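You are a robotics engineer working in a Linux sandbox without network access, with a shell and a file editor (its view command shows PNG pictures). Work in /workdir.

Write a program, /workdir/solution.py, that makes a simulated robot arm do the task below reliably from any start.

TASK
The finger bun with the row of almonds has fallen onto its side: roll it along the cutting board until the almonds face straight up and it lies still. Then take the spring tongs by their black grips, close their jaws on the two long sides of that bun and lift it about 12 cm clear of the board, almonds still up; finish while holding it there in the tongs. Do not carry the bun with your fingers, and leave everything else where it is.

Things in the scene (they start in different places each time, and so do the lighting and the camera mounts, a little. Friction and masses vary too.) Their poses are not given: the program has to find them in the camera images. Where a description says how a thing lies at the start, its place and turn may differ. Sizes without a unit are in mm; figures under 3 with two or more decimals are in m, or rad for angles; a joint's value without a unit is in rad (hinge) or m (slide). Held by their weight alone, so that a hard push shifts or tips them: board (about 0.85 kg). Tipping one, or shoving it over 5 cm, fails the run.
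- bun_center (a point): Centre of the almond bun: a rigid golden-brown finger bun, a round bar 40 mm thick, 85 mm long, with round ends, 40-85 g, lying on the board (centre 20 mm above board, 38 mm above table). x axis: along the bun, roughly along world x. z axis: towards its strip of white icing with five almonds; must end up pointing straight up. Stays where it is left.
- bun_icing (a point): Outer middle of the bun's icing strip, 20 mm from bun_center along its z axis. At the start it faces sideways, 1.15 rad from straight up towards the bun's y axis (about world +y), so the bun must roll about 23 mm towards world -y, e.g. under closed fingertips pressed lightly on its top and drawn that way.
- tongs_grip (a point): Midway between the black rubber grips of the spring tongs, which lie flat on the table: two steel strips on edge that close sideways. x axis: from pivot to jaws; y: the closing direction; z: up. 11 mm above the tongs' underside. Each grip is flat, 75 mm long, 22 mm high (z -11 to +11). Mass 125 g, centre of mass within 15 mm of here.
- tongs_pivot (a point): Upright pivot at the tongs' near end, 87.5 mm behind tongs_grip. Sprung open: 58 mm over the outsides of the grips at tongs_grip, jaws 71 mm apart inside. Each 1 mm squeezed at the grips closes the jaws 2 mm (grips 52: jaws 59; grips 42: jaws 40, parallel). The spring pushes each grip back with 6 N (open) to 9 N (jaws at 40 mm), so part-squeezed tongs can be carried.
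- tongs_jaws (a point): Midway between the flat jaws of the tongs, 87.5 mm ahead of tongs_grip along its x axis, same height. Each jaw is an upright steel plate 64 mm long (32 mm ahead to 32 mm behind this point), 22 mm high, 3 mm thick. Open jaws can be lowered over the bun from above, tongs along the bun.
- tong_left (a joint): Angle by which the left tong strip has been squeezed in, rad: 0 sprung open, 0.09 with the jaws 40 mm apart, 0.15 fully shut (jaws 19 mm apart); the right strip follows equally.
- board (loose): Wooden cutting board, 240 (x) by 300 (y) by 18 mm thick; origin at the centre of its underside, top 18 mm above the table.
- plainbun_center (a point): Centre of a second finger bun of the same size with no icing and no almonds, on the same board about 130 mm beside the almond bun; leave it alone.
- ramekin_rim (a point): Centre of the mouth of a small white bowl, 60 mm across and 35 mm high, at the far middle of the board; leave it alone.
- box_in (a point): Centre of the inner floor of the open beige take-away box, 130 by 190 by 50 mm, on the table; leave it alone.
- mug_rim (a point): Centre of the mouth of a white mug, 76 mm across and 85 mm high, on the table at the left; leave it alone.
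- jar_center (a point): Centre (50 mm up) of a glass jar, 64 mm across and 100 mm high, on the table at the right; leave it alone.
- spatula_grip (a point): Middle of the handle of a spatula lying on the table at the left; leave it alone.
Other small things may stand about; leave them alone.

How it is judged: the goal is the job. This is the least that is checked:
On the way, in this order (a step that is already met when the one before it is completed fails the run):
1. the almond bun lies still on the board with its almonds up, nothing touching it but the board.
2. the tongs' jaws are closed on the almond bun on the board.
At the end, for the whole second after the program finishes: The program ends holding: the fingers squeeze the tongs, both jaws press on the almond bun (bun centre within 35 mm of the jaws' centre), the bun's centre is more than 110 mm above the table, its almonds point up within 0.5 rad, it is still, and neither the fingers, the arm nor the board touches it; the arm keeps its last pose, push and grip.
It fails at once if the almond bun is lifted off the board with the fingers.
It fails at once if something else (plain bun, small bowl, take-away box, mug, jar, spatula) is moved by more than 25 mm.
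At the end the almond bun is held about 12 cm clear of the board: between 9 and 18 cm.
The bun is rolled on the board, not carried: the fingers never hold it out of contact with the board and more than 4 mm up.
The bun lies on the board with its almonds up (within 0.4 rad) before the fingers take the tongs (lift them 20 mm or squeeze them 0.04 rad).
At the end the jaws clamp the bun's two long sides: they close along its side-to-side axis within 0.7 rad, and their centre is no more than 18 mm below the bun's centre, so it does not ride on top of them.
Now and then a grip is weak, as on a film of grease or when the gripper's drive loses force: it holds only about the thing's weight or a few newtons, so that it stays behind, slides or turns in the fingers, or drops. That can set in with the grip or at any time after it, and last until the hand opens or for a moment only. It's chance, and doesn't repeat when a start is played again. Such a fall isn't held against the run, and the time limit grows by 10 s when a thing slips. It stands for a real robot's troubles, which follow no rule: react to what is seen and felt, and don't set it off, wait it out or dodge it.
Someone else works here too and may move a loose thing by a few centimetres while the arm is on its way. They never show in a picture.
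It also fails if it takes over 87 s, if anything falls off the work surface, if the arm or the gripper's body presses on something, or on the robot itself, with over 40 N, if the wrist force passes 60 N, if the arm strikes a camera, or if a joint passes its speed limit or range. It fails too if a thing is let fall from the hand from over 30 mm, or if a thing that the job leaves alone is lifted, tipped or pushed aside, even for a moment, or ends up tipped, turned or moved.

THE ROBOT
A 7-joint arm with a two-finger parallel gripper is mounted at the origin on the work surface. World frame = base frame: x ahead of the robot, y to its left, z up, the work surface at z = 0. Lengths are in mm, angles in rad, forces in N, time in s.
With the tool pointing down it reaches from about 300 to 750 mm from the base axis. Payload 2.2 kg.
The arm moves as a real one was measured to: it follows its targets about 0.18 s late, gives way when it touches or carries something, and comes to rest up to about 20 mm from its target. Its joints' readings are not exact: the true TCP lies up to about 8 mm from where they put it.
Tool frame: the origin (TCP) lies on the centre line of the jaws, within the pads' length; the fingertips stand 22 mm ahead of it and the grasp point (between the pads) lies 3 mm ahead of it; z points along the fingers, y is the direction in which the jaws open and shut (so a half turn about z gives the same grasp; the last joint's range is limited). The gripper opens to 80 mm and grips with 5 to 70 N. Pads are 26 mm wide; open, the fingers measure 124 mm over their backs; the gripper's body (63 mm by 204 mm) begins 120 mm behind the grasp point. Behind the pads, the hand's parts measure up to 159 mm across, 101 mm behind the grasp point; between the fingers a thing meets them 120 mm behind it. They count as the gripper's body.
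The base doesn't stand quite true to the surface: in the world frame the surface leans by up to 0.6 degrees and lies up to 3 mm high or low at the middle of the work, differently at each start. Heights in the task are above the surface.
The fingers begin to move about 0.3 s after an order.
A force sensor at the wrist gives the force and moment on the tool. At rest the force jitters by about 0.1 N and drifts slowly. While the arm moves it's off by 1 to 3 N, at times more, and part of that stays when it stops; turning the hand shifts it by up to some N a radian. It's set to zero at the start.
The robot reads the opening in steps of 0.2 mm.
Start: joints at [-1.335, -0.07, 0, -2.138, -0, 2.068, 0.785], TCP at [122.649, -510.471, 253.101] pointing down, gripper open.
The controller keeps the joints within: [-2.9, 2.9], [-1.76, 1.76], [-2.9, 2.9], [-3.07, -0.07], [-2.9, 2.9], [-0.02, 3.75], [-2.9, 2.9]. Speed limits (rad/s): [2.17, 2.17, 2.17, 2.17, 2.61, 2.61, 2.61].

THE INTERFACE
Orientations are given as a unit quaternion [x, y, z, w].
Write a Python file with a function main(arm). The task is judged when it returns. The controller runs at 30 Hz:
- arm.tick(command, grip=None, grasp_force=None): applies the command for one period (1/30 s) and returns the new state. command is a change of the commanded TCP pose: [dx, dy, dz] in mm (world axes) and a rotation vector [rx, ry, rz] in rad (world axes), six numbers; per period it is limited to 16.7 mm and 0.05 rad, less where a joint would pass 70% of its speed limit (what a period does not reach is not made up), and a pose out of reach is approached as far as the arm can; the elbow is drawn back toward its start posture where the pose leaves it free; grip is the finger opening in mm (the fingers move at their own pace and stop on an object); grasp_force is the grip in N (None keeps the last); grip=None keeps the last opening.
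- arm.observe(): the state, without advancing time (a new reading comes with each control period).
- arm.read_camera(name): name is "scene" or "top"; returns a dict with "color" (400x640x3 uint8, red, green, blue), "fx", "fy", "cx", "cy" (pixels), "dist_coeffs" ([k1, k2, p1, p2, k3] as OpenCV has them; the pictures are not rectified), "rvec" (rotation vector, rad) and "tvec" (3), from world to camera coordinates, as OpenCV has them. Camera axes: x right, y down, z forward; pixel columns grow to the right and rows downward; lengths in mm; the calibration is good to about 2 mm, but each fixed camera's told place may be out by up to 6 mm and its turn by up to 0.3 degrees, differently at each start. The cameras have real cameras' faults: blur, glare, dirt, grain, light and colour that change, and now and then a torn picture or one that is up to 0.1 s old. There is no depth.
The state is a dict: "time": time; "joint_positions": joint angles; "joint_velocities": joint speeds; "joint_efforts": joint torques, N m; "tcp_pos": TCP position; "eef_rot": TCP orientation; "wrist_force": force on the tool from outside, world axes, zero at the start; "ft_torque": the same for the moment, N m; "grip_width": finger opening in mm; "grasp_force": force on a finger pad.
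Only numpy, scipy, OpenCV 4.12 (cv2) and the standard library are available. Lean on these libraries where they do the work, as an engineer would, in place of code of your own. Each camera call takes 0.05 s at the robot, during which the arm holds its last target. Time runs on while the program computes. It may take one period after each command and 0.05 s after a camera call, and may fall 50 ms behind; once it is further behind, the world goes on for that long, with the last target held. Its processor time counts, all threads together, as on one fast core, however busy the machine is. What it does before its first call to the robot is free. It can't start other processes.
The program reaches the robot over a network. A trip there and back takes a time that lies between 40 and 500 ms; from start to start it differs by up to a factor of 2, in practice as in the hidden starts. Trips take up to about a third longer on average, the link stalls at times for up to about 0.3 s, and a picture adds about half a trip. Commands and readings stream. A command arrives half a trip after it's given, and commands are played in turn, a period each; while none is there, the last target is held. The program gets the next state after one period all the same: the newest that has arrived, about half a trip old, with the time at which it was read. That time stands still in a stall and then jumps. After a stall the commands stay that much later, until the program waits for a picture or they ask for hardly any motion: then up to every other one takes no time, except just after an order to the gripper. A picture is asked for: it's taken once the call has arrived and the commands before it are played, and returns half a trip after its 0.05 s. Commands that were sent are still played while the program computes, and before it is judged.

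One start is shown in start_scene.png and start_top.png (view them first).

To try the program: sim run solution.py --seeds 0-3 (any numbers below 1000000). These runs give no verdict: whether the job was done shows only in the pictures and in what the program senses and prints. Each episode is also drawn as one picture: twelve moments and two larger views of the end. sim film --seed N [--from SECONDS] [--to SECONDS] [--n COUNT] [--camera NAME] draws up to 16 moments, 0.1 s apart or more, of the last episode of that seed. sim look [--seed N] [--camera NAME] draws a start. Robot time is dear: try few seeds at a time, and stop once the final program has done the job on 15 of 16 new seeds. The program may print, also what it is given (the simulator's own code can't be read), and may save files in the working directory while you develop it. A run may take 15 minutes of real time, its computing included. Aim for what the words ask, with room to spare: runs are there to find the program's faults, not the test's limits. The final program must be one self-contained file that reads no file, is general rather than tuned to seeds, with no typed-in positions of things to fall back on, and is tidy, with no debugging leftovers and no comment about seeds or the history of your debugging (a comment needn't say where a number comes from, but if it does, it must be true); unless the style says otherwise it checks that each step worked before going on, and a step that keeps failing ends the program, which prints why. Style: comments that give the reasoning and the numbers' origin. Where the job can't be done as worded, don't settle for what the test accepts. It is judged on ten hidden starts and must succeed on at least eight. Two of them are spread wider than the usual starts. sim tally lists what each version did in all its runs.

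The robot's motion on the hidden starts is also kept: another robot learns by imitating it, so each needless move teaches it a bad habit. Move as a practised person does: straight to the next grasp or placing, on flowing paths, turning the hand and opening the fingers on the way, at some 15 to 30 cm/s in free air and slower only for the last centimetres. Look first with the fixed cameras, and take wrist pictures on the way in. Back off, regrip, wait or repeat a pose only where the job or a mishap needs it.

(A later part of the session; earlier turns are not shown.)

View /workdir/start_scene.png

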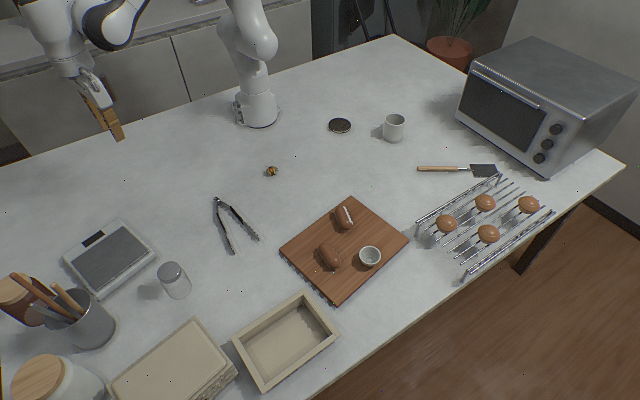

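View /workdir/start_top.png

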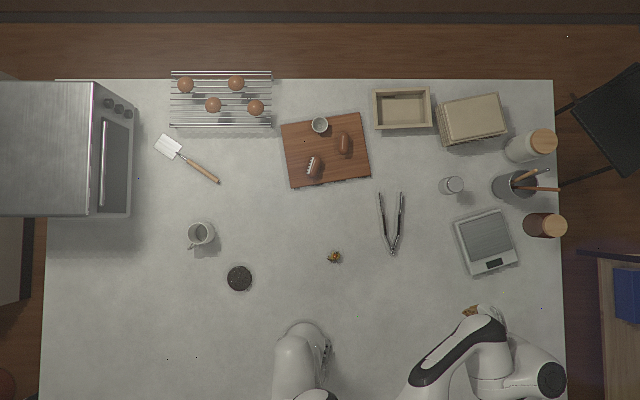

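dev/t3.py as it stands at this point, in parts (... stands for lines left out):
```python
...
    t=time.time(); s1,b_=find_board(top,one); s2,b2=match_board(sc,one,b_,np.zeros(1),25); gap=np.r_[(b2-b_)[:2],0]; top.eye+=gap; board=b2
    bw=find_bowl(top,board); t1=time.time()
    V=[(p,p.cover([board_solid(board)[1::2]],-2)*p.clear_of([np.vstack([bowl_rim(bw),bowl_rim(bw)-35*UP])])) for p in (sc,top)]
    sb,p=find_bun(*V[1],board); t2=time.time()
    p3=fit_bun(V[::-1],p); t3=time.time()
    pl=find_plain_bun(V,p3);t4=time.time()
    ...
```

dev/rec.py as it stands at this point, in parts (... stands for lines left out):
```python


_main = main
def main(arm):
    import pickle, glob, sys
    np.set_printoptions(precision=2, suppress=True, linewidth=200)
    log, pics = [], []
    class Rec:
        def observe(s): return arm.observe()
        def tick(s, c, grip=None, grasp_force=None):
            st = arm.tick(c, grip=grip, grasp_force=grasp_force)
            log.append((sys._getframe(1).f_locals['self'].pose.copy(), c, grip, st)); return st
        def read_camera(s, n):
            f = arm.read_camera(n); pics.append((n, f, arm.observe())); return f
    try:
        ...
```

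```bash
cd /workdir/dev; python3 - <<'E'
s=open('part_vision.py').read()
a=s.index('def search_bun('); b=s.index('def fit_bun(')
s=s[:a]+'''def search_bun(pic, usable, bun, turns, reach_mm, z=BUN_Z, margin=11):
    """Slide renderings over the blue channel, where icing stands out most: (score, pose)."""
    centre, blue = np.r_[bun[:2], z], np.ascontiguousarray(pic.rgb[..., 2])
    reach = int(reach_mm / pic.mm_per_pixel(centre))

    def match(yaw):
        pose = np.r_[bun[:2], yaw, bun[3:]]
        view = BunView(pic, usable, pose, z, margin)
        return view.correlate(view.layers(pose) @ view.USUAL_BLUE, blue, usable, reach)

    score, offset, yaw = sweep(match, bun[2] + turns)
    return score, np.r_[pic.displaced(centre, offset)[:2], yaw, bun[3:]]


'''+s[b:]
a=s.index('def find_bun('); b=s.index('def find_plain_bun(')
s=s[:a]+'''def find_bun(top, usable, board, rolls):
    """Search the whole board for the almond bun, lying near one of `rolls`: (score, pose)."""
    found = [search_bun(top, usable, np.r_[board[:2], 0, roll, 0, 0], spread(np.pi / 2, 0.2), 170) for roll in rolls]
    score, best = max(found, key=lambda f: f[0])
    # The icing alone hardly tells which side the crust is on, so fit each choice and compare.
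    whole = BunView(top, usable, with_roll(best, 0.0), margin=28)

    def misfit(pose):
        return np.linalg.norm(whole.residuals(pose), axis=1).sum()

    lights = list(itertools.product(spread(0.7, 0.7), repeat=2))
    starts = [min((np.r_[pose[:4], light] for light in lights), key=misfit) for _, pose in found]
    return score, min((fit_bun([(top, usable)], start) for start in starts), key=misfit)


'''+s[b:]
s=s.replace('''known.colours[:9].sum(1), reach,''','''known.colours[:9], reach,''')
s=s.replace('''        for pic, usable, levels, reach, uv in prepared:
            view = BunView(pic, usable, pose)
            levels[2:4] = 0                 # the light's slope belongs to the other place
            scores = view.correlate(view.layers(pose)[:, :9] @ levels, pic.rgb.sum(-1), usable, reach)
            total = total + cv2.remap(scores, uv, None, cv2.INTER_LINEAR)
''','''        for pic, usable, colours, reach, uv in prepared:
            view = BunView(pic, usable, pose)
            rgb = view.layers(pose)[:, unsloped] @ colours[unsloped]
            for mix in np.float32([[1, 1, 1], [2, -2, -1]]):        # brightness, and the crust's redness
                scores = view.correlate(rgb @ mix, pic.rgb @ mix, usable, reach)
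                total = total + cv2.remap(scores, uv, None, cv2.INTER_LINEAR)
''').replace("    centre, prepared = np.r_[bun[:2], BUN_Z], []\n","    centre, prepared = np.r_[bun[:2], BUN_Z], []\n    unsloped = [0, 1, 4, 5, 6, 7, 8]        # layers of board and crust, less the light's local slope\n").replace("known.colours[:9], reach","known.colours, reach")
s=s.replace('''    """One frame with its camera model. `shift` is added to the camera's told place."""''','''    """One frame with its camera model."""''')
open('part_vision.py','w').write(s)
s=open('t3.py').read().replace("find_bun(*V[1],board)","find_bun(*V[1],board,(-1.15,0,1.15))"); open('t3.py','w').write(s)
E
cat > part_arm.py <<'E'


# =============================== Moving the arm ===============================

RATE = 30
# Spring model of the controller and the joints' friction (SI units), matched to a logged test move.
JOINT_SPRING = np.diag([40.0, 30, 50, 25, 35, 25, 10])
FLANGE_SPRING = np.diag([400.0, 400, 400, 15, 15, 15])
FRICTION = np.array([0.8, 1.15, 0.68, 1.05, 0.6, 0.56, 0.52])
TORQUE_BIAS = np.array([-0.4, -1.15, -0.17, 1.05, -0.2, 0.12, 0.0])
TRAVEL, APPROACH, NEAR = 270.0, 160.0, 60.0     # mm/s: free air, up and down, last centimetres
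TURN_RATE = 1.25        # rad/s; the controller allows 1.5, and the friction lead needs some of that


def jacobians(joints):
    """Jacobians (m, rad) at the flange and at the TCP."""
    pivots, spins = joint_lines(joints)
    return [np.vstack([np.cross(spins, pivots[-1] + out * spins[-1] - pivots).T / 1000, spins.T])
            for out in (TO_FLANGE, TO_TCP)]


def wrist_margin(place, yaw):
    """How far the last joint stays from its limits (2.9) with the tool down at this place and yaw."""
    return 2.9 - abs(np.arctan2(place[1], place[0]) + np.pi / 4 - yaw)


def travel_time(start, end, speed=TRAVEL):
    change = end - start
    return max(np.linalg.norm(change[:3]) / speed, np.abs(change[3:]).max() / TURN_RATE, 0.01)


class Hand:
    """Moves the TCP through poses (x, y, z, yaw, pitch) of the tool's x axis, fingers down."""

    def __init__(self, arm):
        self.arm = arm
        self.state = arm.observe()
        self.sent = (self.position, Rotation.from_quat(self.state["eef_rot"]))
        heading = self.sent[1].apply([1, 0, 0])
        self.pose = np.r_[self.position, np.arctan2(heading[1], heading[0]), 0.0]
        self.lead = np.zeros(6)
        self.opening, self.squeeze = None, None
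        self.pressing = False
        self.lifts = [0.0] * 3              # the last upward forces
        self.tare = 0.0

    @property
    def position(self):
        return self.state["tcp_pos"]

    @property
    def width(self):
        return self.state["grip_width"]

    @property
    def velocity(self):
        return 1000 * jacobians(self.state["joint_positions"])[1][:3] @ self.state["joint_velocities"]

    @property
    def push(self):
        """How hard the hand presses down, since the last picture was taken in free air."""
        return np.mean(self.lifts) - self.tare

    def step(self, pose=None):
        """One control period towards `pose` (default: stay).

        Friction alone would leave the TCP up to 10 mm short. So the target is led by just the
        stretch of the controller's springs that overcomes most of each joint's friction in the
        direction that joint still has to go; all of it would make the arm hunt.
        """
        if pose is not None:
            self.pose = np.array(pose, float)
        turn = Rotation.from_matrix(axes(*self.pose[3:]) * [1, -1, -1])
        error = np.r_[(self.pose[:3] - self.position) / 1000,
                      (turn * Rotation.from_quat(self.state["eef_rot"]).inv()).as_rotvec()]
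        if self.pressing:
            error[2] = 0            # the height difference is the pressing force, not a way to go
        at_flange, at_tcp = jacobians(self.state["joint_positions"])
        error -= 0.15 * at_tcp @ self.state["joint_velocities"]         # covered before this order acts
        torque = TORQUE_BIAS + 0.85 * FRICTION * np.tanh(np.linalg.pinv(at_tcp) @ error / 0.003)
        stretch = at_tcp @ np.linalg.solve(JOINT_SPRING + at_flange.T @ FLANGE_SPRING @ at_flange, torque)
        self.lead += 0.3 * (stretch - self.lead)
        shift = self.pose[:3] + 1000 * self.lead[:3] - self.sent[0]
        twist = (Rotation.from_rotvec(self.lead[3:]) * turn * self.sent[1].inv()).as_rotvec()
        # The controller drops what exceeds 16.7 mm or 0.05 rad a period, so carry that over here.
        share = min(1, 16 / (np.linalg.norm(shift) + 1e-9), 0.049 / (np.linalg.norm(twist) + 1e-9))
        self.sent = (self.sent[0] + share * shift, Rotation.from_rotvec(share * twist) * self.sent[1])
        self.state = self.arm.tick(share * np.r_[shift, twist], grip=self.opening, grasp_force=self.squeeze)
        self.lifts = self.lifts[1:] + [self.state["wrist_force"][2]]

    def path(self, legs, blend=0.5):
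        """Poses, one a period, along straight legs [(pose, mm/s)...]; averaging them over `blend`
        seconds rounds the corners and ramps the speed up and down."""
        poses, times = [self.pose], [0.0]
        for pose, speed in legs:
            times.append(times[-1] + travel_time(poses[-1], pose, speed))
            poses.append(pose)
        window = np.hanning(int(blend * RATE) + 2)[1:-1]
        clock = np.arange(1 - len(window), np.ceil(times[-1] * RATE) + len(window)) / RATE
        return np.column_stack([np.convolve(np.interp(clock, times, column), window / window.sum(), "valid")
                                for column in np.transpose(poses)])

    def move(self, legs, until=None, blend=0.5):
        """Follow the legs; True if `until()` cut the move short."""
        for pose in self.path(legs, blend):
            self.step(pose)
            if until and until():
                return True
        return False

    def wait(self, seconds, until):
        """Hold the pose; True as soon as `until()` holds."""
        for _ in range(round(seconds * RATE)):
            if until():
                return True
            self.step()
        return until()

    def settle(self):
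        """Let the arm catch up. A picture may be 0.1 s old: at 15 mm/s that is 1.5 mm."""
        self.wait(0.8, lambda: np.linalg.norm(self.velocity) < 15
                  and np.linalg.norm(self.pose[:3] - self.position) < 8)

    def look(self, camera):
        picture = Picture(self.arm.read_camera(camera))
        self.state = self.arm.observe()
        self.tare = self.state["wrist_force"][2]        # the sensor drifts; pictures are taken at rest
        return picture
E
cat > part_job.py <<'E'


# =============================== The job ===============================

HOVER_Z = 115.0         # TCP; the fingertips pass 35 mm over the buns and hide little from the camera
CARRY_Z = 120.0         # tongs_grip; their underside clears the 100 mm jar
LIFT = 120.0
PRESS = 5.0             # N on the bun: plenty to roll it, and the arm gives about 1 mm for each
TIP_CLEARANCE = 3.5     # fingertips above the table at the grips, so the pads cover most of them
CARRY_WIDTH = 55.0      # squeezed 3 mm, so the spring holds the tongs in; the jaws stay over 60 mm apart
CARRY_OPENING = 0.06    # each strip's angle then
CLAMP_FORCE = 45.0      # (45 - 9) / 2 = 18 N a jaw, and pad friction for the bun's leverage
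CLAMPED = (36.0, 45.0)  # finger opening on the bun: 42 less the pads' give; shut on nothing it is under 32
UPRIGHT = 0.25          # roll that is left alone; 0.4 is the task's limit
TRIES = 3               # for each step


class Mishap(Exception):
    """A step did not have the effect it should."""


def require(condition, complaint):
    if not condition:
        raise Mishap(complaint)


def clearance(jaws, yaw, pitch, balls):
    """Least distance between balls (x, y, z, radius) and the tongs and fingers lowered to `jaws`."""
    x, y, z = ((balls[:, :3] - jaws) @ axes(yaw, pitch)).T
    x, y = x + GRIP_TO_JAWS, np.abs(y)

    def distance(middle, half_length, half_width, underside):
        return np.linalg.norm(np.maximum([np.abs(x - middle) - half_length, y - half_width, underside - z], 0), axis=0)

    tongs = distance(5, 115, np.interp(x, (-110, -38, 120), (8, 26, 37)), -TONGS_HALF_HEIGHT)
    fingers = distance(0, 13, CARRY_WIDTH / 2 + 22, TIP_CLEARANCE - TONGS_HALF_HEIGHT)
    return (np.minimum(tongs, fingers) - balls[:, 3]).min()


class Job:
    """Things are kept where the scene camera sees them, at their nominal heights; `reach` turns
    such a point into the arm's coordinates."""

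    def __init__(self, arm):
        self.hand = Hand(arm)
        self.empty = None               # first scene picture: the background for the fingers
        self.gap = np.zeros(3)          # scene camera's idea of a place less the top camera's
        self.seen_at = np.zeros(3)      # where the scene camera sees the fingers less where they are told
        self.seen_at_board = None       # the same, measured over the board
        self.table_z = 0.0              # the surface in the arm's coordinates, felt through the bun
        self.board = self.bowl = self.bun = self.plain = None
        self.bun_view = None            # scene view in which the bun was last located
        self.disturbed = False          # the bun was moved by someone: its neighbours may have been too
        self.grip, self.tongs_yaw = None, None
        self.picked_at = None           # hand pose in which the tongs were taken, while they are held
        self.clamped_at = None          # hand pose in which the bun was clamped, while it is held

    def reach(self, point):
        """Shift a point as the fingers are, then slide it along its ray to its true height."""
        ray = point - self.empty.eye
        return point - self.seen_at + ray * (self.table_z + self.seen_at[2]) / ray[2]

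    # ---- Looking ----

    def look_top(self):
        top = self.hand.look("top")
        top.eye += self.gap
        return top

    def clear_view(self, pic, blockers=()):
        fingers, rest = robot_solids(self.hand.state)
        return pic.clear_of([solid + self.seen_at for solid in [*fingers, *rest, *blockers]])

    def board_view(self, pic, blockers=()):
        """The picture with a mask of where it shows only board and buns."""
        rim = bowl_rim(self.bowl)
        bowl = np.vstack([rim, rim - (BOWL_RIM_Z - BOARD_TOP) * UP])
        on_board = pic.cover([board_solid(self.board)[1::2]], -2)
        return pic, on_board * pic.clear_of([bowl]) * self.clear_view(pic, blockers)

    def look_at_fingers(self, blockers=()):
        """Scene picture, from which the fingers' offset is renewed if they show clearly."""
        self.hand.settle()
        scene = self.hand.look("scene")
        score, seen_at = find_fingers(scene, self.empty, self.hand.state, [b + self.seen_at for b in blockers])
        note('fingers', score, seen_at)
        if score > 0.45:
            self.seen_at = seen_at
        return scene

    def survey_board(self, top, scene, rolls):
        """Find the board and all on it. Its outline shows in both cameras and ties them together."""
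        score, board = find_board(top, self.clear_view(top))
        require(score > 0.3, "the board is not to be seen")
        _, self.board = match_board(scene, self.clear_view(scene), board, np.zeros(1), 25)
        shift = np.r_[self.board[:2] - board[:2], 0]
        self.gap, top.eye = self.gap + shift, top.eye + shift
        self.bowl = find_bowl(top, self.board)
        views = [self.board_view(top), self.board_view(scene)]
        score, bun = find_bun(*views[0], self.board, rolls)
        require(score > 0.5, "the almonds are not to be seen on the board")
        self.bun, self.bun_view, self.disturbed = fit_bun(views, bun), views[1], False
        self.plain = find_plain_bun(views, self.bun)
        note('survey', score, self.bun, self.plain, self.gap)

    def survey(self):
        """Find everything, from a pose in which the arm is out of the top camera's way."""
        top, scene = self.look_top(), self.hand.look("scene")
        if self.bun is None:
            self.empty = scene
            self.survey_board(top, scene, [FALLEN_ROLL])
            if abs(self.bun[3] - FALLEN_ROLL) < 0.3:        # agrees with the task, whose figure is exact
                self.bun = with_roll(self.bun, FALLEN_ROLL)
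        else:
            self.survey_board(top, scene, [-FALLEN_ROLL, 0.0, FALLEN_ROLL])
        score, grip, yaw = TongsView(top, top.reachable() * self.clear_view(top)).find()
        note('tongs', score, grip, yaw)
        require(score > 0.55, "the tongs are not to be seen")
        self.grip, self.tongs_yaw = grip, yaw

    def check_bun(self, top, scene):
        """Measure the bun again where it should be; if it is not there, search the board."""
        views = [self.board_view(top), self.board_view(scene)]
        score, bun = max((search_bun(*view, self.bun, spread(0.2, 0.1), 18) for view in views), key=lambda f: f[0])
        note('check', score, bun - self.bun)
        if score > 0.65 and not self.disturbed:
            bun = fit_bun(views[::-1], bun)
            note('fit', bun - self.bun)
            self.bun, self.bun_view = bun, views[1]
        else:
            self.survey_board(top, scene, [-FALLEN_ROLL, 0.0, FALLEN_ROLL])

    # ---- Planning ----

    def plan_tongs(self, start, bun):
        """Cheapest way from hand pose `start` to the tongs and on to the bun.

        The grips can be taken with the hand either way round, and the jaws can come from either
        end of the bun. The last joint's range rules some ways out, and the handle must miss the
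        bowl and the other bun, if need be by slanting up over them.
        Returns (cost in s, hand yaw at the grips, hand yaw at the bun, tongs' pitch).
        """
        balls = np.vstack([np.c_[bowl_rim(self.bowl), np.zeros(16)], np.c_[bun_core(self.plain), np.full(5, BUN_R)]])
        ways = []
        for heading, pitch in itertools.product(bun[2] + np.array([0, np.pi]), (0.0, 0.2, 0.35)):
            jaws = np.r_[bun[:2], self.jaws_height(pitch)]
            over = jaws - GRIP_TO_JAWS * axes(heading)[:, 0]
            risk = (0.4 * max(0, 12 - clearance(jaws, heading, pitch, balls)) + 4 * pitch
                    + 2 * max(0, -np.cos(heading))                  # from the far end the hand hides the bun
                    + 0.1 * max(0, np.hypot(*over[:2]) - 720))      # near the end of the arm's reach
            for half_turns, turns in itertools.product(range(-2, 3), range(-2, 2)):
                take = np.r_[self.grip, wrap(self.tongs_yaw) + half_turns * np.pi, 0]
                clamp = np.r_[over, heading + (half_turns % 2) * np.pi + 2 * np.pi * turns, 0]
                limits = sum(100 * max(0, 0.12 - wrist_margin(p, p[3])) for p in (take, clamp))
                turning = abs(take[3] - start[3]) + abs(clamp[3] - take[3])
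                cost = travel_time(start, take) + travel_time(take, clamp) + 0.2 * turning + risk + limits
                ways.append((cost, take[3], clamp[3], pitch))
        return min(ways)

    @staticmethod
    def jaws_height(pitch):
        """Level with the bun's middle, unless the slanted jaws' tips would touch the board."""
        return max(BUN_Z, BOARD_TOP + 4 + JAW_HALF_LENGTH * np.sin(pitch) + TONGS_HALF_HEIGHT * np.cos(pitch))

    def rolled_bun(self):
        """The bun's pose after one stroke. The 24 mm fingertip edge suffices for 1.3 rad of roll."""
        angle = np.clip(self.bun[3], -1.3, 1.3)
        return self.bun - np.r_[BUN_R * angle * axes(self.bun[2])[:2, 1], 0, angle, 0, 0]

    def stroke(self):
        """(TCP on the bun's top at the start of the stroke, the stroke).

        The top moves twice as far as the centre, so the bun's crest travels back under the
        fingertips by the distance rolled; starting half of that off centre keeps it under them.
        """
        way = np.r_[self.rolled_bun()[:2] - self.bun[:2], 0]
        return self.reach(np.r_[self.bun[:2], BUN_Z]) - way / 2 + (BUN_R + FINGERTIP) * UP, 2 * way

    # ---- The steps ----

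    def travel(self, goal, opening, squeeze):
        """Rise clear, cross to `goal`, and set the fingers on the way."""
        hand = self.hand
        legs = [(goal, TRAVEL)]
        if hand.pose[2] < HOVER_Z - 5:
            legs.insert(0, (np.r_[hand.pose[:2], HOVER_Z, hand.pose[3:]], APPROACH))
        for pose in hand.path(legs):
            if hand.position[2] > HOVER_Z - 25:
                hand.opening, hand.squeeze = opening, squeeze
            hand.step(pose)
        hand.opening, hand.squeeze = opening, squeeze
        hand.wait(1.2, lambda: abs(hand.width - opening) < 2)

    def lower(self, goal, clear):
        """Descend to `goal`, in line with it for the last `clear` mm; True if something is met."""
        hand = self.hand
        above = goal + [0, 0, clear, 0, 0]
        if np.linalg.norm(goal[:2] - hand.pose[:2]) > 15:       # a long way aside: the arm lags, so line up sooner
            legs = [(above + [0, 0, 15, 0, 0], APPROACH), (goal, NEAR)]
        else:
            legs = [(above, APPROACH), (goal, NEAR)]
        # Moving puts up to 3 N of error on the force reading.
        met = hand.move(legs, lambda: hand.push > 5, blend=0.4)
        if met:
            hand.pose[2] = hand.position[2] + 2
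        return met

    def roll_bun(self):
        """Draw the closed fingertips across the bun's top, their edge along the stroke."""
        hand = self.hand
        start, _ = self.stroke()
        hovers = [np.r_[start[:2], HOVER_Z, self.bun[2] + k * np.pi / 2, 0] for k in (-3, -1, 1, 3)]
        hover = min((h for h in hovers if wrist_margin(h, h[3]) > 0.12),
                    key=lambda h: travel_time(hand.pose, h) + 0.2 * abs(h[3] - hand.pose[3])
                    + self.plan_tongs(h, self.rolled_bun())[0])
        self.travel(hover, 0.0, 15.0)

        scene = self.look_at_fingers()
        self.seen_at_board = self.seen_at
        score, bun = follow_bun(self.bun_view, self.board_view(scene), self.bun)
        note('follow', score, bun - self.bun)
        require(score > 0.5, "the bun is no longer where it was")
        self.disturbed |= np.linalg.norm(bun[:2] - self.bun[:2]) > 6
        yaw, self.bun = hover[3] + bun[2] - self.bun[2], bun

        # The top's height is known to some 10 mm only, so feel for it. A touch also stops the
        # hand, which tells it from the force error of braking.
        start, stroke = self.stroke()
        touched = hand.move([(np.r_[start + 12 * UP, yaw, 0], 100), (np.r_[start - 22 * UP, yaw, 0], 25)],
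                            lambda: hand.push > 1.5 and hand.velocity[2] > -12, blend=0.3)
        note('touch', hand.position - start)
        require(touched and abs(hand.position[2] - start[2]) < 13, "the fingertips did not find the bun's top")
        self.table_z += hand.position[2] - start[2]

        end = hand.position + stroke
        hand.pose[:3], hand.pressing = hand.position - PRESS * UP, True
        path, sink = hand.path([(np.r_[end - PRESS * UP, yaw, 0], 40)], blend=0.4), 0.0
        for pose in [*path, *[path[-1]] * 15]:
            if (end - hand.position) @ stroke < np.linalg.norm(stroke):     # within 1 mm
                break
            sink = np.clip(sink + 1.5 * (PRESS - hand.push) / RATE, -5, 6)
            hand.step(pose - [0, 0, sink, 0, 0])
        hand.pressing = False
        note('rolled', hand.position - end)
        self.bun = self.rolled_bun()        # checked from over the tongs, when the hand is out of the way

    def take_tongs(self):
        """Check the bun from above the tongs and, if it is upright, grip them. Returns the plan."""
        hand = self.hand
        _, yaw, _, _ = self.plan_tongs(hand.pose, self.bun)
        self.travel(np.r_[self.reach(self.grip)[:2], HOVER_Z, yaw, 0], 80.0, 30.0)
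        top = self.look_top()               # the arm settles meanwhile
        scene = self.look_at_fingers()
        self.check_bun(top, scene)
        if abs(self.bun[3]) > UPRIGHT:
            return None
        score, grip, tongs_yaw = TongsView(scene, self.clear_view(scene)).track(self.grip, self.tongs_yaw)
        note('tongs', score, grip - self.grip, tongs_yaw - self.tongs_yaw)
        require(score > 0.6, "the tongs are no longer where they were")
        self.grip, self.tongs_yaw = grip, tongs_yaw
        _, yaw, bun_yaw, pitch = self.plan_tongs(hand.pose, self.bun)
        note('plan', yaw, bun_yaw, pitch)
        if abs(yaw - hand.pose[3]) > 1:     # what moved calls for the hand the other way round
            hand.move([(np.r_[hand.pose[:3], yaw, 0], TRAVEL)])

        # Fallen tongs may lie on the board.
        local = (self.grip - np.r_[self.board[:2], 0]) @ axes(self.board[2])
        floor = BOARD_TOP if (np.abs(local[:2]) < BOARD_HALF).all() else 0.0
        grip = self.reach(scene.on_plane(scene.project(grip), floor + TONGS_HALF_HEIGHT))
        goal = np.r_[grip[:2], grip[2] - TONGS_HALF_HEIGHT + TIP_CLEARANCE + FINGERTIP, yaw, 0]
        if self.lower(goal, 35):
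            require(hand.position[2] < goal[2] + 10, "the fingers came down on something")
        hand.opening = CARRY_WIDTH          # they start 0.3 s later, when the arm has arrived
        gripped = hand.wait(1.5, lambda: self.holds_tongs() and hand.width < CARRY_WIDTH + 1)
        self.picked_at = np.r_[hand.position, hand.pose[3:]]
        note('gripped', hand.position - goal[:3], hand.width, hand.state['grasp_force'])
        require(gripped, "the fingers did not close on the tongs")
        self.grip_depth = hand.position[2] - grip[2]
        return bun_yaw, pitch

    def holds_tongs(self):
        """The spring pushes back with 6 N or more, and forces the fingers open if they are weak."""
        return self.hand.state["grasp_force"] > 3 and self.hand.width < CARRY_WIDTH + 2.5

    def held_tongs(self, pose):
        """(tongs_grip, yaw, pitch) of the tongs as they were gripped, for a hand pose."""
        way = round(np.cos(self.picked_at[3] - self.tongs_yaw))        # -1: hand the other way round
        return pose[:3] - self.grip_depth * axes(*pose[3:])[:, 2], pose[3] + (way < 0) * np.pi, way * pose[4]

    def pose_for_jaws(self, yaw, pitch, askew=0.0):
        """Hand pose that puts the jaws round the bun, if the tongs lie `askew` in the fingers."""
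        way = round(np.cos(self.picked_at[3] - self.tongs_yaw))
        jaws = self.reach(np.r_[self.bun[:2], BUN_Z]) + (self.jaws_height(pitch) - BUN_Z) * UP
        frame = axes(yaw, way * pitch)
        return np.r_[jaws - way * GRIP_TO_JAWS * frame[:, 0] + self.grip_depth * frame[:, 2], yaw - askew, way * pitch]

    def clamp_bun(self, yaw, pitch):
        """Carry the tongs over the bun, look, lower them round it and squeeze."""
        hand = self.hand
        self.seen_at = self.seen_at_board
        goal = self.pose_for_jaws(yaw, pitch)
        # Pausing 30 mm short keeps the near jaw from hiding the icing.
        short = 30 * axes(self.held_tongs(goal)[1])[:2, 0]
        height = CARRY_Z + self.table_z + self.grip_depth
        hover = np.r_[goal[:2] - short, height + GRIP_TO_JAWS * np.sin(pitch), goal[3:]]
        lost = hand.move([(np.r_[hand.pose[:2], height, hand.pose[3:]], 200), (hover, TRAVEL)],
                         lambda: not self.holds_tongs())
        require(not lost, "the tongs slipped from the fingers")

        hand.settle()
        grip, heading, dip = self.held_tongs(np.r_[hand.position, hand.pose[3:]])
        tongs = sum(tongs_solids(grip, heading, dip, CARRY_OPENING), [])
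        scene = self.look_at_fingers(tongs)
        view = TongsView(scene, self.clear_view(scene))
        for dp in (0, .1, .2, -.1, -.2):
            note('  held', dp, *sweep(lambda a: view.match(grip + self.seen_at, heading + a, 6, dip + dp, CARRY_OPENING), spread(.12, .03)))
        view = self.board_view(scene, tongs)
        score, bun = search_bun(*view, self.bun, spread(0.45, 0.15), 55)
        note('bun', score, bun - self.bun)
        if score > 0.6:
            bun = with_roll(fit_bun([view], bun), self.bun[3])
            note('fit', bun - self.bun)
            yaw, self.bun = yaw + bun[2] - self.bun[2], bun

        goal = self.pose_for_jaws(yaw, pitch)
        require(not self.lower(goal, 40), "the tongs came down on something")
        require(self.holds_tongs(), "the tongs slipped from the fingers")
        hand.opening, hand.squeeze = 30.0, CLAMP_FORCE
        hand.wait(1.5, lambda: hand.state["grasp_force"] > 0.8 * CLAMP_FORCE)
        self.clamped_at = hand.pose.copy()
        note('clamped', hand.position - goal[:3], hand.width, hand.state['grasp_force'])
        require(self.holds_bun(), "the jaws did not close on the bun")

    def holds_bun(self):
        return CLAMPED[0] < self.hand.width < CLAMPED[1] and self.hand.state["grasp_force"] > 15

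    def lift_bun(self):
        """Lift straight up, and see that the bun has come along, almonds up."""
        hand = self.hand
        start = hand.position
        lost = hand.move([(hand.pose + [0, 0, LIFT, 0, 0], APPROACH)], lambda: not self.holds_bun())
        require(not lost, "the bun slipped from the jaws")
        hand.settle()
        scene = hand.look("scene")
        centre = np.r_[self.bun[:2], BUN_Z] + hand.position - start
        due = np.r_[centre[:2], self.bun[2:]]
        usable = self.clear_view(scene)
        score, bun = search_bun(scene, usable, due, spread(0.2, 0.1), 45, centre[2], margin=0)
        note('lifted', score, bun - due, fit_bun([(scene, usable)], bun, centre[2], 3) - due, hand.width)
        require(self.holds_bun() and score > 0.5 and np.linalg.norm(bun[:2] - due[:2]) < 20,
                "the bun is not where the jaws should hold it")

    def recover(self):
        """Put down what is still held, where it was taken, and step out of the top camera's way."""
        hand = self.hand
        if self.clamped_at is not None and hand.state["grasp_force"] > 1:
            if hand.width < CLAMPED[1]:
                self.lower(self.clamped_at, 40)
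            hand.opening = CARRY_WIDTH
            hand.wait(1.0, lambda: hand.width > CARRY_WIDTH - 2)
        if self.picked_at is not None and hand.state["grasp_force"] > 1:
            if np.linalg.norm(hand.position[:2] - self.picked_at[:2]) > 20:
                height = CARRY_Z + self.table_z + FINGERTIP
                hand.move([(np.r_[hand.pose[:2], max(height, hand.pose[2]), hand.pose[3:]], APPROACH),
                           (np.r_[self.picked_at[:2], height, self.picked_at[3:]], TRAVEL)])
            self.lower(self.picked_at, 35)
            hand.opening = 80.0
            hand.wait(1.0, lambda: hand.width > 70)
        self.picked_at = self.clamped_at = None
        back = hand.pose[:2] * 330 / np.linalg.norm(hand.pose[:2])
        self.travel(np.r_[back, 170, hand.pose[3], 0], 80.0, 30.0)
        hand.settle()

    def run(self):
        """Work through the steps; after a mishap tidy up, look again and go on from what is seen."""
        failures = collections.Counter()
        rolls, surveyed = 0, False
        while True:
            try:
                if not surveyed:
                    self.survey()
                    surveyed = True
                if abs(self.bun[3]) > UPRIGHT:
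                    if rolls > TRIES:
                        return "the bun does not stay with its almonds up"
                    self.roll_bun()
                    rolls += 1
                plan = self.take_tongs()
                if plan:
                    self.clamp_bun(*plan)
                    self.lift_bun()
                    return None
            except Mishap as mishap:
                print(f"{self.hand.state['time']:.1f} s: {mishap}")
                failures[str(mishap)] += 1
                if surveyed:
                    self.recover()
                surveyed = False
                if failures[str(mishap)] == TRIES:
                    return f"{mishap}, {TRIES} times"


def main(arm):
    trouble = Job(arm).run()
    print(f"Gave up: {trouble}." if trouble else "Done: the bun is held in the tongs, almonds up.")
E
sed -i 's/^import itertools/import collections\nimport itertools/' part_vision.py
python3 - <<'E'
s=open('rec.py').read()
s=s.replace("_main = main\n","""_main = main
_t=[0]
def note(*a):
    print('%.1f'%_t[0], *[('%.2f'%x if isinstance(x,(float,np.floating)) else x) for x in a])
""").replace("; return st\n","; _t[0]=st['time']; return st\n")
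open('rec.py','w').write(s)
E
OMP_NUM_THREADS=1 python3 t3.py 0 16 | cut -c1-110; sh build.sh; cd ..; sim run dev/try.py --seeds 0,4,9,12
```

View /workdir/pics/a.png

```text
0 0.62 0.80 [-15.23   4.74] 0.82 [502.09 117.21   0.87   1.19  -2.26  -1.91] [ 0.87  1.17 -2.89 -2.51] 0.81 [0
1 0.89 0.80 [  6.84 -10.64] 0.85 [531.52  68.57  -0.58   1.15  -0.79   0.25] [-0.58  1.17 -0.72  0.21] 0.85 [0
2 0.89 0.82 [-9.87  1.43] 0.86 [601.08 110.73  -0.26   1.22   0.1    0.53] [-0.27  1.23  0.11  0.81] 0.87 [0.0
3 0.89 0.83 [2.35 0.99] 0.84 [575.4   44.43   0.3    1.19   0.77   0.71] [0.3  1.19 0.81 0.79] 0.78 [0.06 0.16
4 0.87 0.81 [-5.71  4.75] 0.71 [504.98 -42.34  -1.06   1.18  -0.53  -0.19] [-1.06  1.2  -0.53 -0.17] 0.87 [0.0
5 0.86 0.79 [-0.24 -3.06] 0.86 [554.89  62.65   0.14   1.18  -0.15   1.09] [ 0.13  1.18 -0.18  1.01] 0.85 [0.0
6 0.91 0.86 [0.75 6.41] 0.87 [446.77 206.75   0.62   1.13  -0.87  -0.15] [ 0.62  1.1  -0.83 -0.12] 0.87 [0.06 
7 0.88 0.75 [-3.68  6.88] 0.84 [536.13 -64.37   0.26   1.2    0.9    0.08] [0.25 1.2  0.76 0.17] 0.83 [0.06 0.
8 0.87 0.82 [ 8.74 -2.95] 0.84 [556.46 184.29   0.18   1.11  -0.18  -0.78] [ 0.18  1.12 -0.24 -0.75] 0.84 [0.0
9 0.86 0.77 [-10.91   1.64] 0.79 [531.71 209.69   0.73   1.18  -0.4    0.96] [ 0.72  1.13 -0.41  0.68] 0.86 [0
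10 0.88 0.81 [2.44 6.13] 0.89 [624.63  -3.99  -0.06   1.16  -1.3    1.15] [-0.06  1.15 -0.79  0.62] 0.87 [0.06
11 0.83 0.82 [ 3.94 -5.08] 0.80 [498.55  95.89   0.05   1.16  -0.19  -0.65] [ 0.05  1.17 -0.24 -0.67] 0.84 [0.
12 0.89 0.80 [ 6.12 -9.47] 0.71 [480.82 122.93   0.29  -1.14  -0.2    0.53] [ 0.29 -1.14  0.62  1.76] 0.87 [0.
13 0.87 0.77 [-7.   -3.96] 0.85 [575.93  67.2   -0.67   1.17  -0.03   1.04] [-0.67  1.21 -0.06  0.6 ] 0.88 [0.
14 0.88 0.82 [0.32 0.08] 0.74 [494.41  51.27   0.44   0.83   0.65  -0.49] [ 0.45  0.99  0.78 -0.64] 0.79 [0.06
15 0.89 0.83 [ 3.31 -3.69] 0.74 [594.45 156.69  -0.06   1.09   1.2   -1.17] [-0.06  1.09  1.36 -1.43] 0.85 [0.
seed 0: ran (61.97 s, 2.89 s of it while the program computed)
  peaks (forces smoothed over 0.04 s; joint_speed as a share of its limit): {'wrist_N': 11.77, 'joint_speed': 0.47}
  printed:
    0.0 survey 0.81 [501.75 117.46   0.87   1.17  -2.89  -2.51] [499.79 219.12   0.18] [-15.23   4.74   0.  ]
    0.0 tongs 0.81 [ 443.47 -264.2    11.  ] 3.10
    4.5 fingers 0.65 [-10.15   1.27   7.79]
    4.5 follow 0.88 [-0.14  0.25 -0.03  0.    0.    0.  ]
    5.6 touch [-1.56 -1.49  5.63]
    7.2 rolled [-0.71 -1.04  0.12]
    9.6 fingers 0.78 [-5.34  5.17  6.35]
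    9.6 check 0.82 [ 2.   -2.69  0.01  0.    0.    0.  ]
    9.6 fit [-1.59  0.43  0.02 -0.21  2.18  3.29]
    9.6 tongs 0.85 [ 1.3  -4.15  0.  ] -0.00
    9.6 plan -0.05 0.86 0.00
    12.0 gripped [-1.03 -0.29  0.09] 55.58 5.83
    15.4 fingers 0.00 [0. 0. 0.]
    15.4   held 0 0.50 [1. 1.] 0.02
    15.4   held 0.10 0.48 [1. 1.] -0.06
    15.4   held 0.20 0.46 [0.1 1. ] -0.12
    15.4   held -0.10 0.50 [0.15 1.  ] 0.12
    15.4   held -0.20 0.50 [-0.01  1.  ] 0.12
    15.4 bun 0.82 [-0.19 -0.28  0.02  0.    0.    0.  ]
    15.4 fit [ 0.07 -0.6   0.03  0.   -0.14  0.15]
    16.9 s: the tongs came down on something
    24.1 survey 0.78 [514.58 105.26   0.85  -0.39  -0.35   0.45] [491.69 215.88   0.15] [-14.93   4.79   0.  ]
    24.1 tongs 0.85 [ 442.52 -268.17   11.  ] 3.10
    27.9 fingers 0.43 [-10.41   7.39  11.04]
    27.9 follow 0.93 [-0.03 -0.02  0.    0.    0.    0.  ]
    29.5 touch [ 0.31 -1.82  0.79]
    30.8 rolled [ 1.23 -0.98 -0.15]
    33.6 fingers 0.75 [-5.05  4.02  5.58]
    33.6 check 0.87 [ 3.46 -3.27  0.    0.    0.    0.  ]
    33.6 fit [ 4.22 -3.4   0.    0.06 -0.03  0.17]
    33.6 tongs 0.86 [ 1.32 -4.38  0.  ] -0.00
    33.6 plan -0.04 0.86 0.00
    36.0 gripped [-0.25 -0.29 -0.8 ] 55.58 5.84
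    39.6 fingers 0.00 [0. 0. 0.]
    39.6   held 0 0.53 [0.31 1.  ] -0.03
    39.6   held 0.10 0.51 [-0.01  1.  ] -0.09
    39.6   held 0.20 0.48 [-0.03  1.  ] -0.12
    39.6   held -0.10 0.54 [1. 1.] 0.04
    39.6   held -0.20 0.54 [0.21 1.  ] 0.12
    39.6 bun 0.84 [-0.76 -0.38  0.03  0.    0.    0.  ]
    39.6 fit [-0.46 -0.8   0.04  0.   -0.09  0.16]
    41.3 s: the tongs came down on something
    48.4 survey 0.84 [510.96 108.04   0.86  -0.24  -0.46   0.65] [498.6  213.     0.21] [-14.92   4.97   0.  ]
    48.4 tongs 0.84 [ 440.8  -271.88   11.  ] 3.11
    50.7 fingers 0.75 [-5.07  5.16  6.16]
    50.7 check 0.88 [0.15 0.13 0.   0.   0.   0.  ]
    50.7 fit [ 1.   -0.23  0.    0.03 -0.05  0.05]
    50.7 tongs 0.85 [ 1.42 -4.38  0.  ] -0.00
    50.7 plan -0.04 0.86 0.35
    53.4 gripped [-1.24 -0.58  0.33] 55.58 5.82
    56.5 fingers 0.00 [0. 0. 0.]
    56.5   held 0 0.59 [1. 1.] -0.12
    56.5   held 0.10 0.56 [1. 1.] -0.12
    56.5   held 0.20 0.51 [1. 1.] -0.12
    56.5   held -0.10 0.61 [1. 1.] -0.12
    56.5   held -0.20 0.61 [1. 1.] -0.03
    56.5 bun 0.78 [-1.91  1.06  0.01  0.    0.    0.  ]
    56.5 fit [ 0.05 -0.99  0.02  0.    0.02 -0.05]
    58.9 clamped [-0.93 -1.94 -2.38] 39.25 44.84
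    60.4 lifted 0.69 [ 3.35 -2.03  0.07  0.    0.    0.  ] [ 8.39 -5.22  0.06  0.26 -0.05 -1.14] 39.25
    Done: the bun is held in the tongs, almonds up.
    run 3
seed 4: ran (74.63 s, 2.76 s of it while the program computed)
  peaks (forces smoothed over 0.04 s; joint_speed as a share of its limit): {'wrist_N': 7.62, 'joint_speed': 0.6}
  printed:
    0.0 survey 0.71 [504.8  -42.4   -1.06   1.2   -0.53  -0.17] [602.78  42.71  -0.42] [-5.71  4.75  0.  ]
    0.0 tongs 0.87 [ 495.66 -345.16   11.  ] 2.85
    4.3 fingers 0.85 [-6.2   0.09  4.78]
    4.3 follow 0.97 [-0.09 -0.15 -0.    0.    0.    0.  ]
    5.6 touch [-0.56 -0.51  5.51]
    7.3 rolled [ 2.11 -3.29 -1.04]
    9.6 fingers 0.83 [-3.52  5.57  5.51]
    9.6 check 0.85 [ 4.06 -2.79 -0.    0.    0.    0.  ]
    9.6 fit [ 3.72 -6.03  0.01  0.12 -0.23  0.02]
    9.6 tongs 0.83 [ 3.23 -4.23 -0.  ] 0.00
    9.6 plan -0.29 -1.05 0.00
    11.9 gripped [-0.26  0.28 -0.19] 55.89 5.93
    13.9 fingers 0.83 [-3.25  4.91  4.98]
    13.9   held 0 0.75 [-2.   -0.24] 0.02
    13.9   held 0.10 0.72 [-2.    0.02] 0.06
    13.9   held 0.20 0.66 [-2.    0.85] 0.07
    13.9   held -0.10 0.76 [-2.   -0.51] -0.01
    13.9   held -0.20 0.77 [-2.   -0.73] -0.03
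    13.9 bun 0.21 [19.   36.53 -0.45  0.    0.    0.  ]
    16.4 clamped [-1.3   0.39 -2.18] 39.41 44.99
    17.9 lifted 0.68 [ 61.36 -17.04   0.2    0.     0.     0.  ] [ 53.96 -22.79   0.33   0.44   0.38  -0.35] 39.41
    18.2 s: the bun is not where the jaws should hold it
    26.9 survey 0.80 [483.18 -59.01  -1.05  -0.29  -0.39  -0.07] [602.78  52.94  -0.45] [-5.32  4.82  0.  ]
    26.9 tongs 0.84 [ 496.94 -348.48   11.  ] 2.85
    29.8 fingers 0.84 [-7.33  2.02  6.62]
    29.8 follow 0.95 [-0.07 -0.28 -0.01  0.    0.    0.  ]
    31.2 touch [ 0.09 -0.67  0.57]
    32.0 rolled [-0.42 -0.14  0.04]
    33.8 fingers 0.83 [-3.69  5.6   5.66]
    33.8 check 0.82 [ 2.37 -3.36  0.02  0.    0.    0.  ]
    33.8 fit [ 1.59 -4.48  0.02  0.08 -0.88 -0.22]
    33.8 tongs 0.83 [ 1.28 -3.82  0.  ] 0.01
    33.8 plan -0.28 -1.04 0.00
    36.7 gripped [ 0.08  0.27 -0.8 ] 55.89 6.14
    38.8 fingers 0.83 [-3.56  4.87  5.19]
    38.8   held 0 0.71 [-2.   -0.85] 0.01
    38.8   held 0.10 0.68 [-2.   -0.79] 0.05
    38.8   held 0.20 0.62 [-2.   -0.13] 0.06
    38.8   held -0.10 0.72 [-2.   -1.21] -0.01
    38.8   held -0.20 0.73 [-2.   -1.22] -0.05
    38.8 bun 0.17 [20.74 31.49 -0.45  0.    0.    0.  ]
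    41.6 clamped [-1.04 -0.15 -3.12] 39.41 44.98
    43.2 lifted 0.68 [ 62.59 -15.13   0.2    0.     0.     0.  ] [ 54.75 -19.71   0.24   0.46   0.36   0.91] 39.41
    43.5 s: the bun is not where the jaws should hold it
    52.4 survey 0.74 [483.13 -59.62  -1.05  -0.08  -0.44  -0.06] [606.6   48.22  -0.4 ] [-5.28  4.88  0.  ]
    52.4 tongs 0.85 [ 490.61 -349.46   11.  ] 2.85
    55.3 fingers 0.81 [-3.64  6.53  6.09]
    55.3 check 0.89 [ 1.28 -4.31 -0.    0.    0.    0.  ]
    55.3 fit [ 1.37 -4.62 -0.   -0.01 -0.1   0.02]
    55.3 tongs 0.83 [ 5.26 -5.45 -0.  ] 0.01
    55.3 plan -0.28 -1.05 0.00
    57.8 gripped [-0.47 -1.79 -0.88] 55.73 5.96
    59.9 fingers 0.85 [-3.09  4.65  4.72]
    59.9   held 0 0.75 [-2.   -0.66] 0.02
    59.9   held 0.10 0.72 [-2.    0.02] 0.04
    59.9   held 0.20 0.68 [-2.    0.24] 0.08
    59.9   held -0.10 0.77 [-2.   -0.89] -0.00
    59.9   held -0.20 0.77 [-2.   -0.81] -0.05
    59.9 bun 0.20 [23.81 32.63 -0.45  0.    0.    0.  ]
    62.5 clamped [-1.3   0.46 -2.12] 39.41 44.98
    63.9 lifted 0.62 [74.93  2.24  0.2   0.    0.    0.  ] [72.16  3.4   0.14  0.17  0.37 -0.46] 39.41
    64.1 s: the bun is not where the jaws should hold it
    Gave up: the bun is not where the jaws should hold it, 3 times.
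    run 4
seed 9: ran (82.83 s, 2.81 s of it while the program computed)
  peaks (forces smoothed over 0.04 s; joint_speed as a share of its limit): {'wrist_N': 6.93, 'joint_speed': 0.55}; upsets: ['tongs was moved 22 mm at 10.6 s']
  printed:
    0.0 survey 0.79 [530.84 209.99   0.72   1.13  -0.41   0.68] [555.83  66.5    0.12] [-10.91   1.64   0.  ]
    0.0 tongs 0.86 [ 553.97 -409.99   11.  ] 1.06
    5.0 fingers 0.86 [-5.84 -2.04  3.23]
    5.0 follow 0.94 [-0.05 -0.03 -0.02  0.    0.    0.  ]
    6.4 touch [-0.27 -3.    1.6 ]
    8.0 rolled [-0.46  0.06 -0.64]
    11.4 fingers 0.78 [-2.01  8.11  5.74]
    11.4 check 0.84 [ 1.27 -0.09  0.02  0.    0.    0.  ]
    11.4 fit [ 1.06  1.34  0.01 -0.13 -0.19  0.52]
    11.4 tongs 0.90 [-16.32 -11.5    0.  ] -0.01
    11.4 plan 1.05 0.71 0.00
    14.1 gripped [ 0.84 -0.5   1.23] 55.73 5.97
    17.5 fingers 0.00 [0. 0. 0.]
    17.5   held 0 0.72 [-0.03  0.17] -0.06
    17.5   held 0.10 0.69 [-1.    0.11] 0.06
    17.5   held 0.20 0.65 [-1.   -0.03] 0.12
    17.5   held -0.10 0.74 [0.06 0.36] -0.12
    17.5   held -0.20 0.70 [0.45 1.  ] -0.12
    17.5 bun 0.79 [-0.26  0.12  0.    0.    0.    0.  ]
    17.5 fit [ 0.33  0.34 -0.01  0.    0.07  0.11]
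    20.1 clamped [-1.18 -0.61 -2.27] 39.56 37.02
    21.7 lifted 0.66 [ 40.98 -51.    -0.13   0.     0.     0.  ] [ 42.86 -50.06  -0.14  -0.08   0.53  -0.06] 39.41
    22.0 s: the bun is not where the jaws should hold it
    32.5 survey 0.75 [544.54 195.86   0.69  -0.23  -0.57   0.86] [559.56  65.02   0.16] [-10.8    1.89   0.  ]
    32.5 tongs 0.87 [ 536.46 -424.46   11.  ] 1.05
    36.0 fingers 0.79 [-1.58  7.78  5.25]
    36.0 check 0.88 [-0.2   0.09  0.    0.    0.    0.  ]
    36.0 fit [ 1.36 -1.2  -0.    0.04 -0.09  0.33]
    36.0 tongs 0.91 [3.03 0.76 0.  ] -0.01
    36.0 plan 1.03 0.69 0.00
    38.6 gripped [-0.38 -1.54  1.33] 55.58 5.92
    42.0 fingers 0.00 [0. 0. 0.]
    42.0   held 0 0.74 [0.29 0.27] -0.05
    42.0   held 0.10 0.71 [0.26 0.21] 0.04
    42.0   held 0.20 0.67 [1.   0.09] 0.10
    42.0   held -0.10 0.76 [1. 1.] -0.12
    42.0   held -0.20 0.73 [1. 1.] -0.12
    42.0 bun 0.77 [-0.39  0.23 -0.01  0.    0.    0.  ]
    42.0 fit [ 0.69 -0.   -0.01  0.    0.05  0.53]
    44.8 clamped [-1.01 -0.78 -2.16] 39.41 44.98
    46.3 lifted 0.69 [ 44.16 -46.64  -0.12   0.     0.     0.  ] [ 46.53 -46.08  -0.12  -0.     0.57  -0.66] 39.41
    46.5 s: the bun is not where the jaws should hold it
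    56.8 survey 0.82 [543.34 196.65   0.67  -0.12  -0.56   1.24] [558.71  65.36   0.17] [-11.12   1.88   0.  ]
    56.8 tongs 0.86 [ 538.42 -420.58   11.  ] 1.04
    60.2 fingers 0.80 [-1.6   7.93  5.35]
    60.2 check 0.88 [-0.06 -0.01  0.01  0.    0.    0.  ]
    60.2 fit [ 1.86 -1.46  0.    0.07 -0.05  0.23]
    60.2 tongs 0.91 [ 1.67 -3.38  0.  ] -0.01
    60.2 plan 1.03 0.67 0.00
    62.7 gripped [-0.76 -1.05  1.27] 55.73 6.01
    66.5 fingers 0.00 [0. 0. 0.]
    66.5   held 0 0.73 [ 1. -1.] -0.01
    66.5   held 0.10 0.69 [ 1. -1.] 0.08
    66.5   held 0.20 0.64 [ 1. -1.] 0.12
    66.5   held -0.10 0.73 [ 1. -1.] -0.09
    66.5   held -0.20 0.68 [ 1. -1.] -0.12
    66.5 bun 0.79 [ 0.14 -0.22 -0.01  0.    0.    0.  ]
    66.5 fit [ 0.59 -0.17 -0.01  0.   -0.05 -0.1 ]
    69.2 clamped [-1.25 -0.55 -2.26] 39.41 45.03
    70.8 lifted 0.75 [ 40.85 -51.31  -0.2    0.     0.     0.  ] [ 43.08 -54.88  -0.31   0.23  -0.17   0.28] 39.41
    71.1 s: the bun is not where the jaws should hold it
    Gave up: the bun is not where the jaws should hold it, 3 times.
    run 5
seed 12: ran (37.75 s, 1.52 s of it while the program computed)
  peaks (forces smoothed over 0.04 s; joint_speed as a share of its limit): {'wrist_N': 5.19, 'joint_speed': 0.45}
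  printed:
    0.0 survey 0.71 [496.38  69.86   0.23   1.31   0.1   -0.84] [500.18 222.5    0.31] [ 6.12 -9.47  0.  ]
    0.0 tongs 0.87 [ 575.36 -294.92   11.  ] 1.34
    4.5 fingers 0.81 [ 0.66 -3.07 -1.9 ]
    4.5 follow 0.95 [ 0.37 -0.05  0.02  0.    0.    0.  ]
    6.1 touch [-0.11 -0.5   0.64]
    7.8 rolled [-2.23  0.28 -8.85]
    10.3 fingers 0.77 [-1.21  2.28  1.9 ]
    10.3 check 0.38 [-11.91 -10.32  -0.08   0.     0.     0.  ]
    10.3 survey 0.73 [492.58  89.56   0.3    0.93  -0.61   0.83] [491.45 257.62   0.31] [ 6.33 -9.02  0.  ]
    13.2 fingers 0.72 [ 0.41 -1.98 -1.21]
    13.2 follow 0.82 [ 0.85 -0.69  0.03  0.    0.    0.  ]
    14.7 touch [ 0.03 -1.69  2.15]
    16.0 rolled [-1.04  0.5  -1.69]
    18.6 fingers 0.77 [-0.97  1.87  1.55]
    18.6 check 0.86 [ 0.06  0.02 -0.01  0.    0.    0.  ]
    18.6 fit [ 1.04  6.67 -0.01 -0.33  0.38 -0.42]
    21.0 fingers 0.64 [ 0.08 -0.97 -0.51]
    21.0 follow 0.79 [ 0.09 -0.03 -0.02  0.    0.    0.  ]
    22.5 touch [ 0.26 -1.    0.01]
    23.3 rolled [ 2.03 -0.29 -0.08]
    25.9 fingers 0.76 [-0.91  2.22  1.67]
    25.9 check 0.83 [ 2.81 -3.18  0.04  0.    0.    0.  ]
    25.9 fit [ 3.6  -3.2   0.03  0.06  0.04 -0.  ]
    25.9 tongs 0.89 [-1.13  3.56  0.  ] -0.01
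    25.9 plan 1.33 0.33 0.00
    28.4 gripped [0.75 0.82 1.55] 55.89 6.47
    31.4 fingers 0.86 [ 3.04 -2.3  -3.18]
    31.4   held 0 0.55 [0.44 1.  ] -0.12
    31.4   held 0.10 0.54 [1. 1.] -0.12
    31.4   held 0.20 0.52 [1. 1.] -0.06
    31.4   held -0.10 0.55 [-0.21  1.  ] -0.12
    31.4   held -0.20 0.53 [-1.  1.] -0.12
    31.4 bun 0.85 [-0.24 -2.18 -0.02  0.    0.    0.  ]
    31.4 fit [ 0.1  -0.91  0.    0.    0.07 -0.38]
    34.3 clamped [-1.64  0.07 -1.04] 39.56 44.77
    36.0 lifted 0.61 [  7.38 -15.38  -0.09   0.     0.     0.  ] [ 5.43 -8.33 -0.04 -0.25 -0.19 -0.07] 39.56
    Done: the bun is held in the tongs, almonds up.
    run 2
seed 0 drawn, picture: /workdir/pics/film_35_0.png
seed 4 drawn, picture: /workdir/pics/film_35_4.png
seed 9 drawn, picture: /workdir/pics/film_35_9.png
seed 12 drawn, picture: /workdir/pics/film_35_12.png
4 run
```

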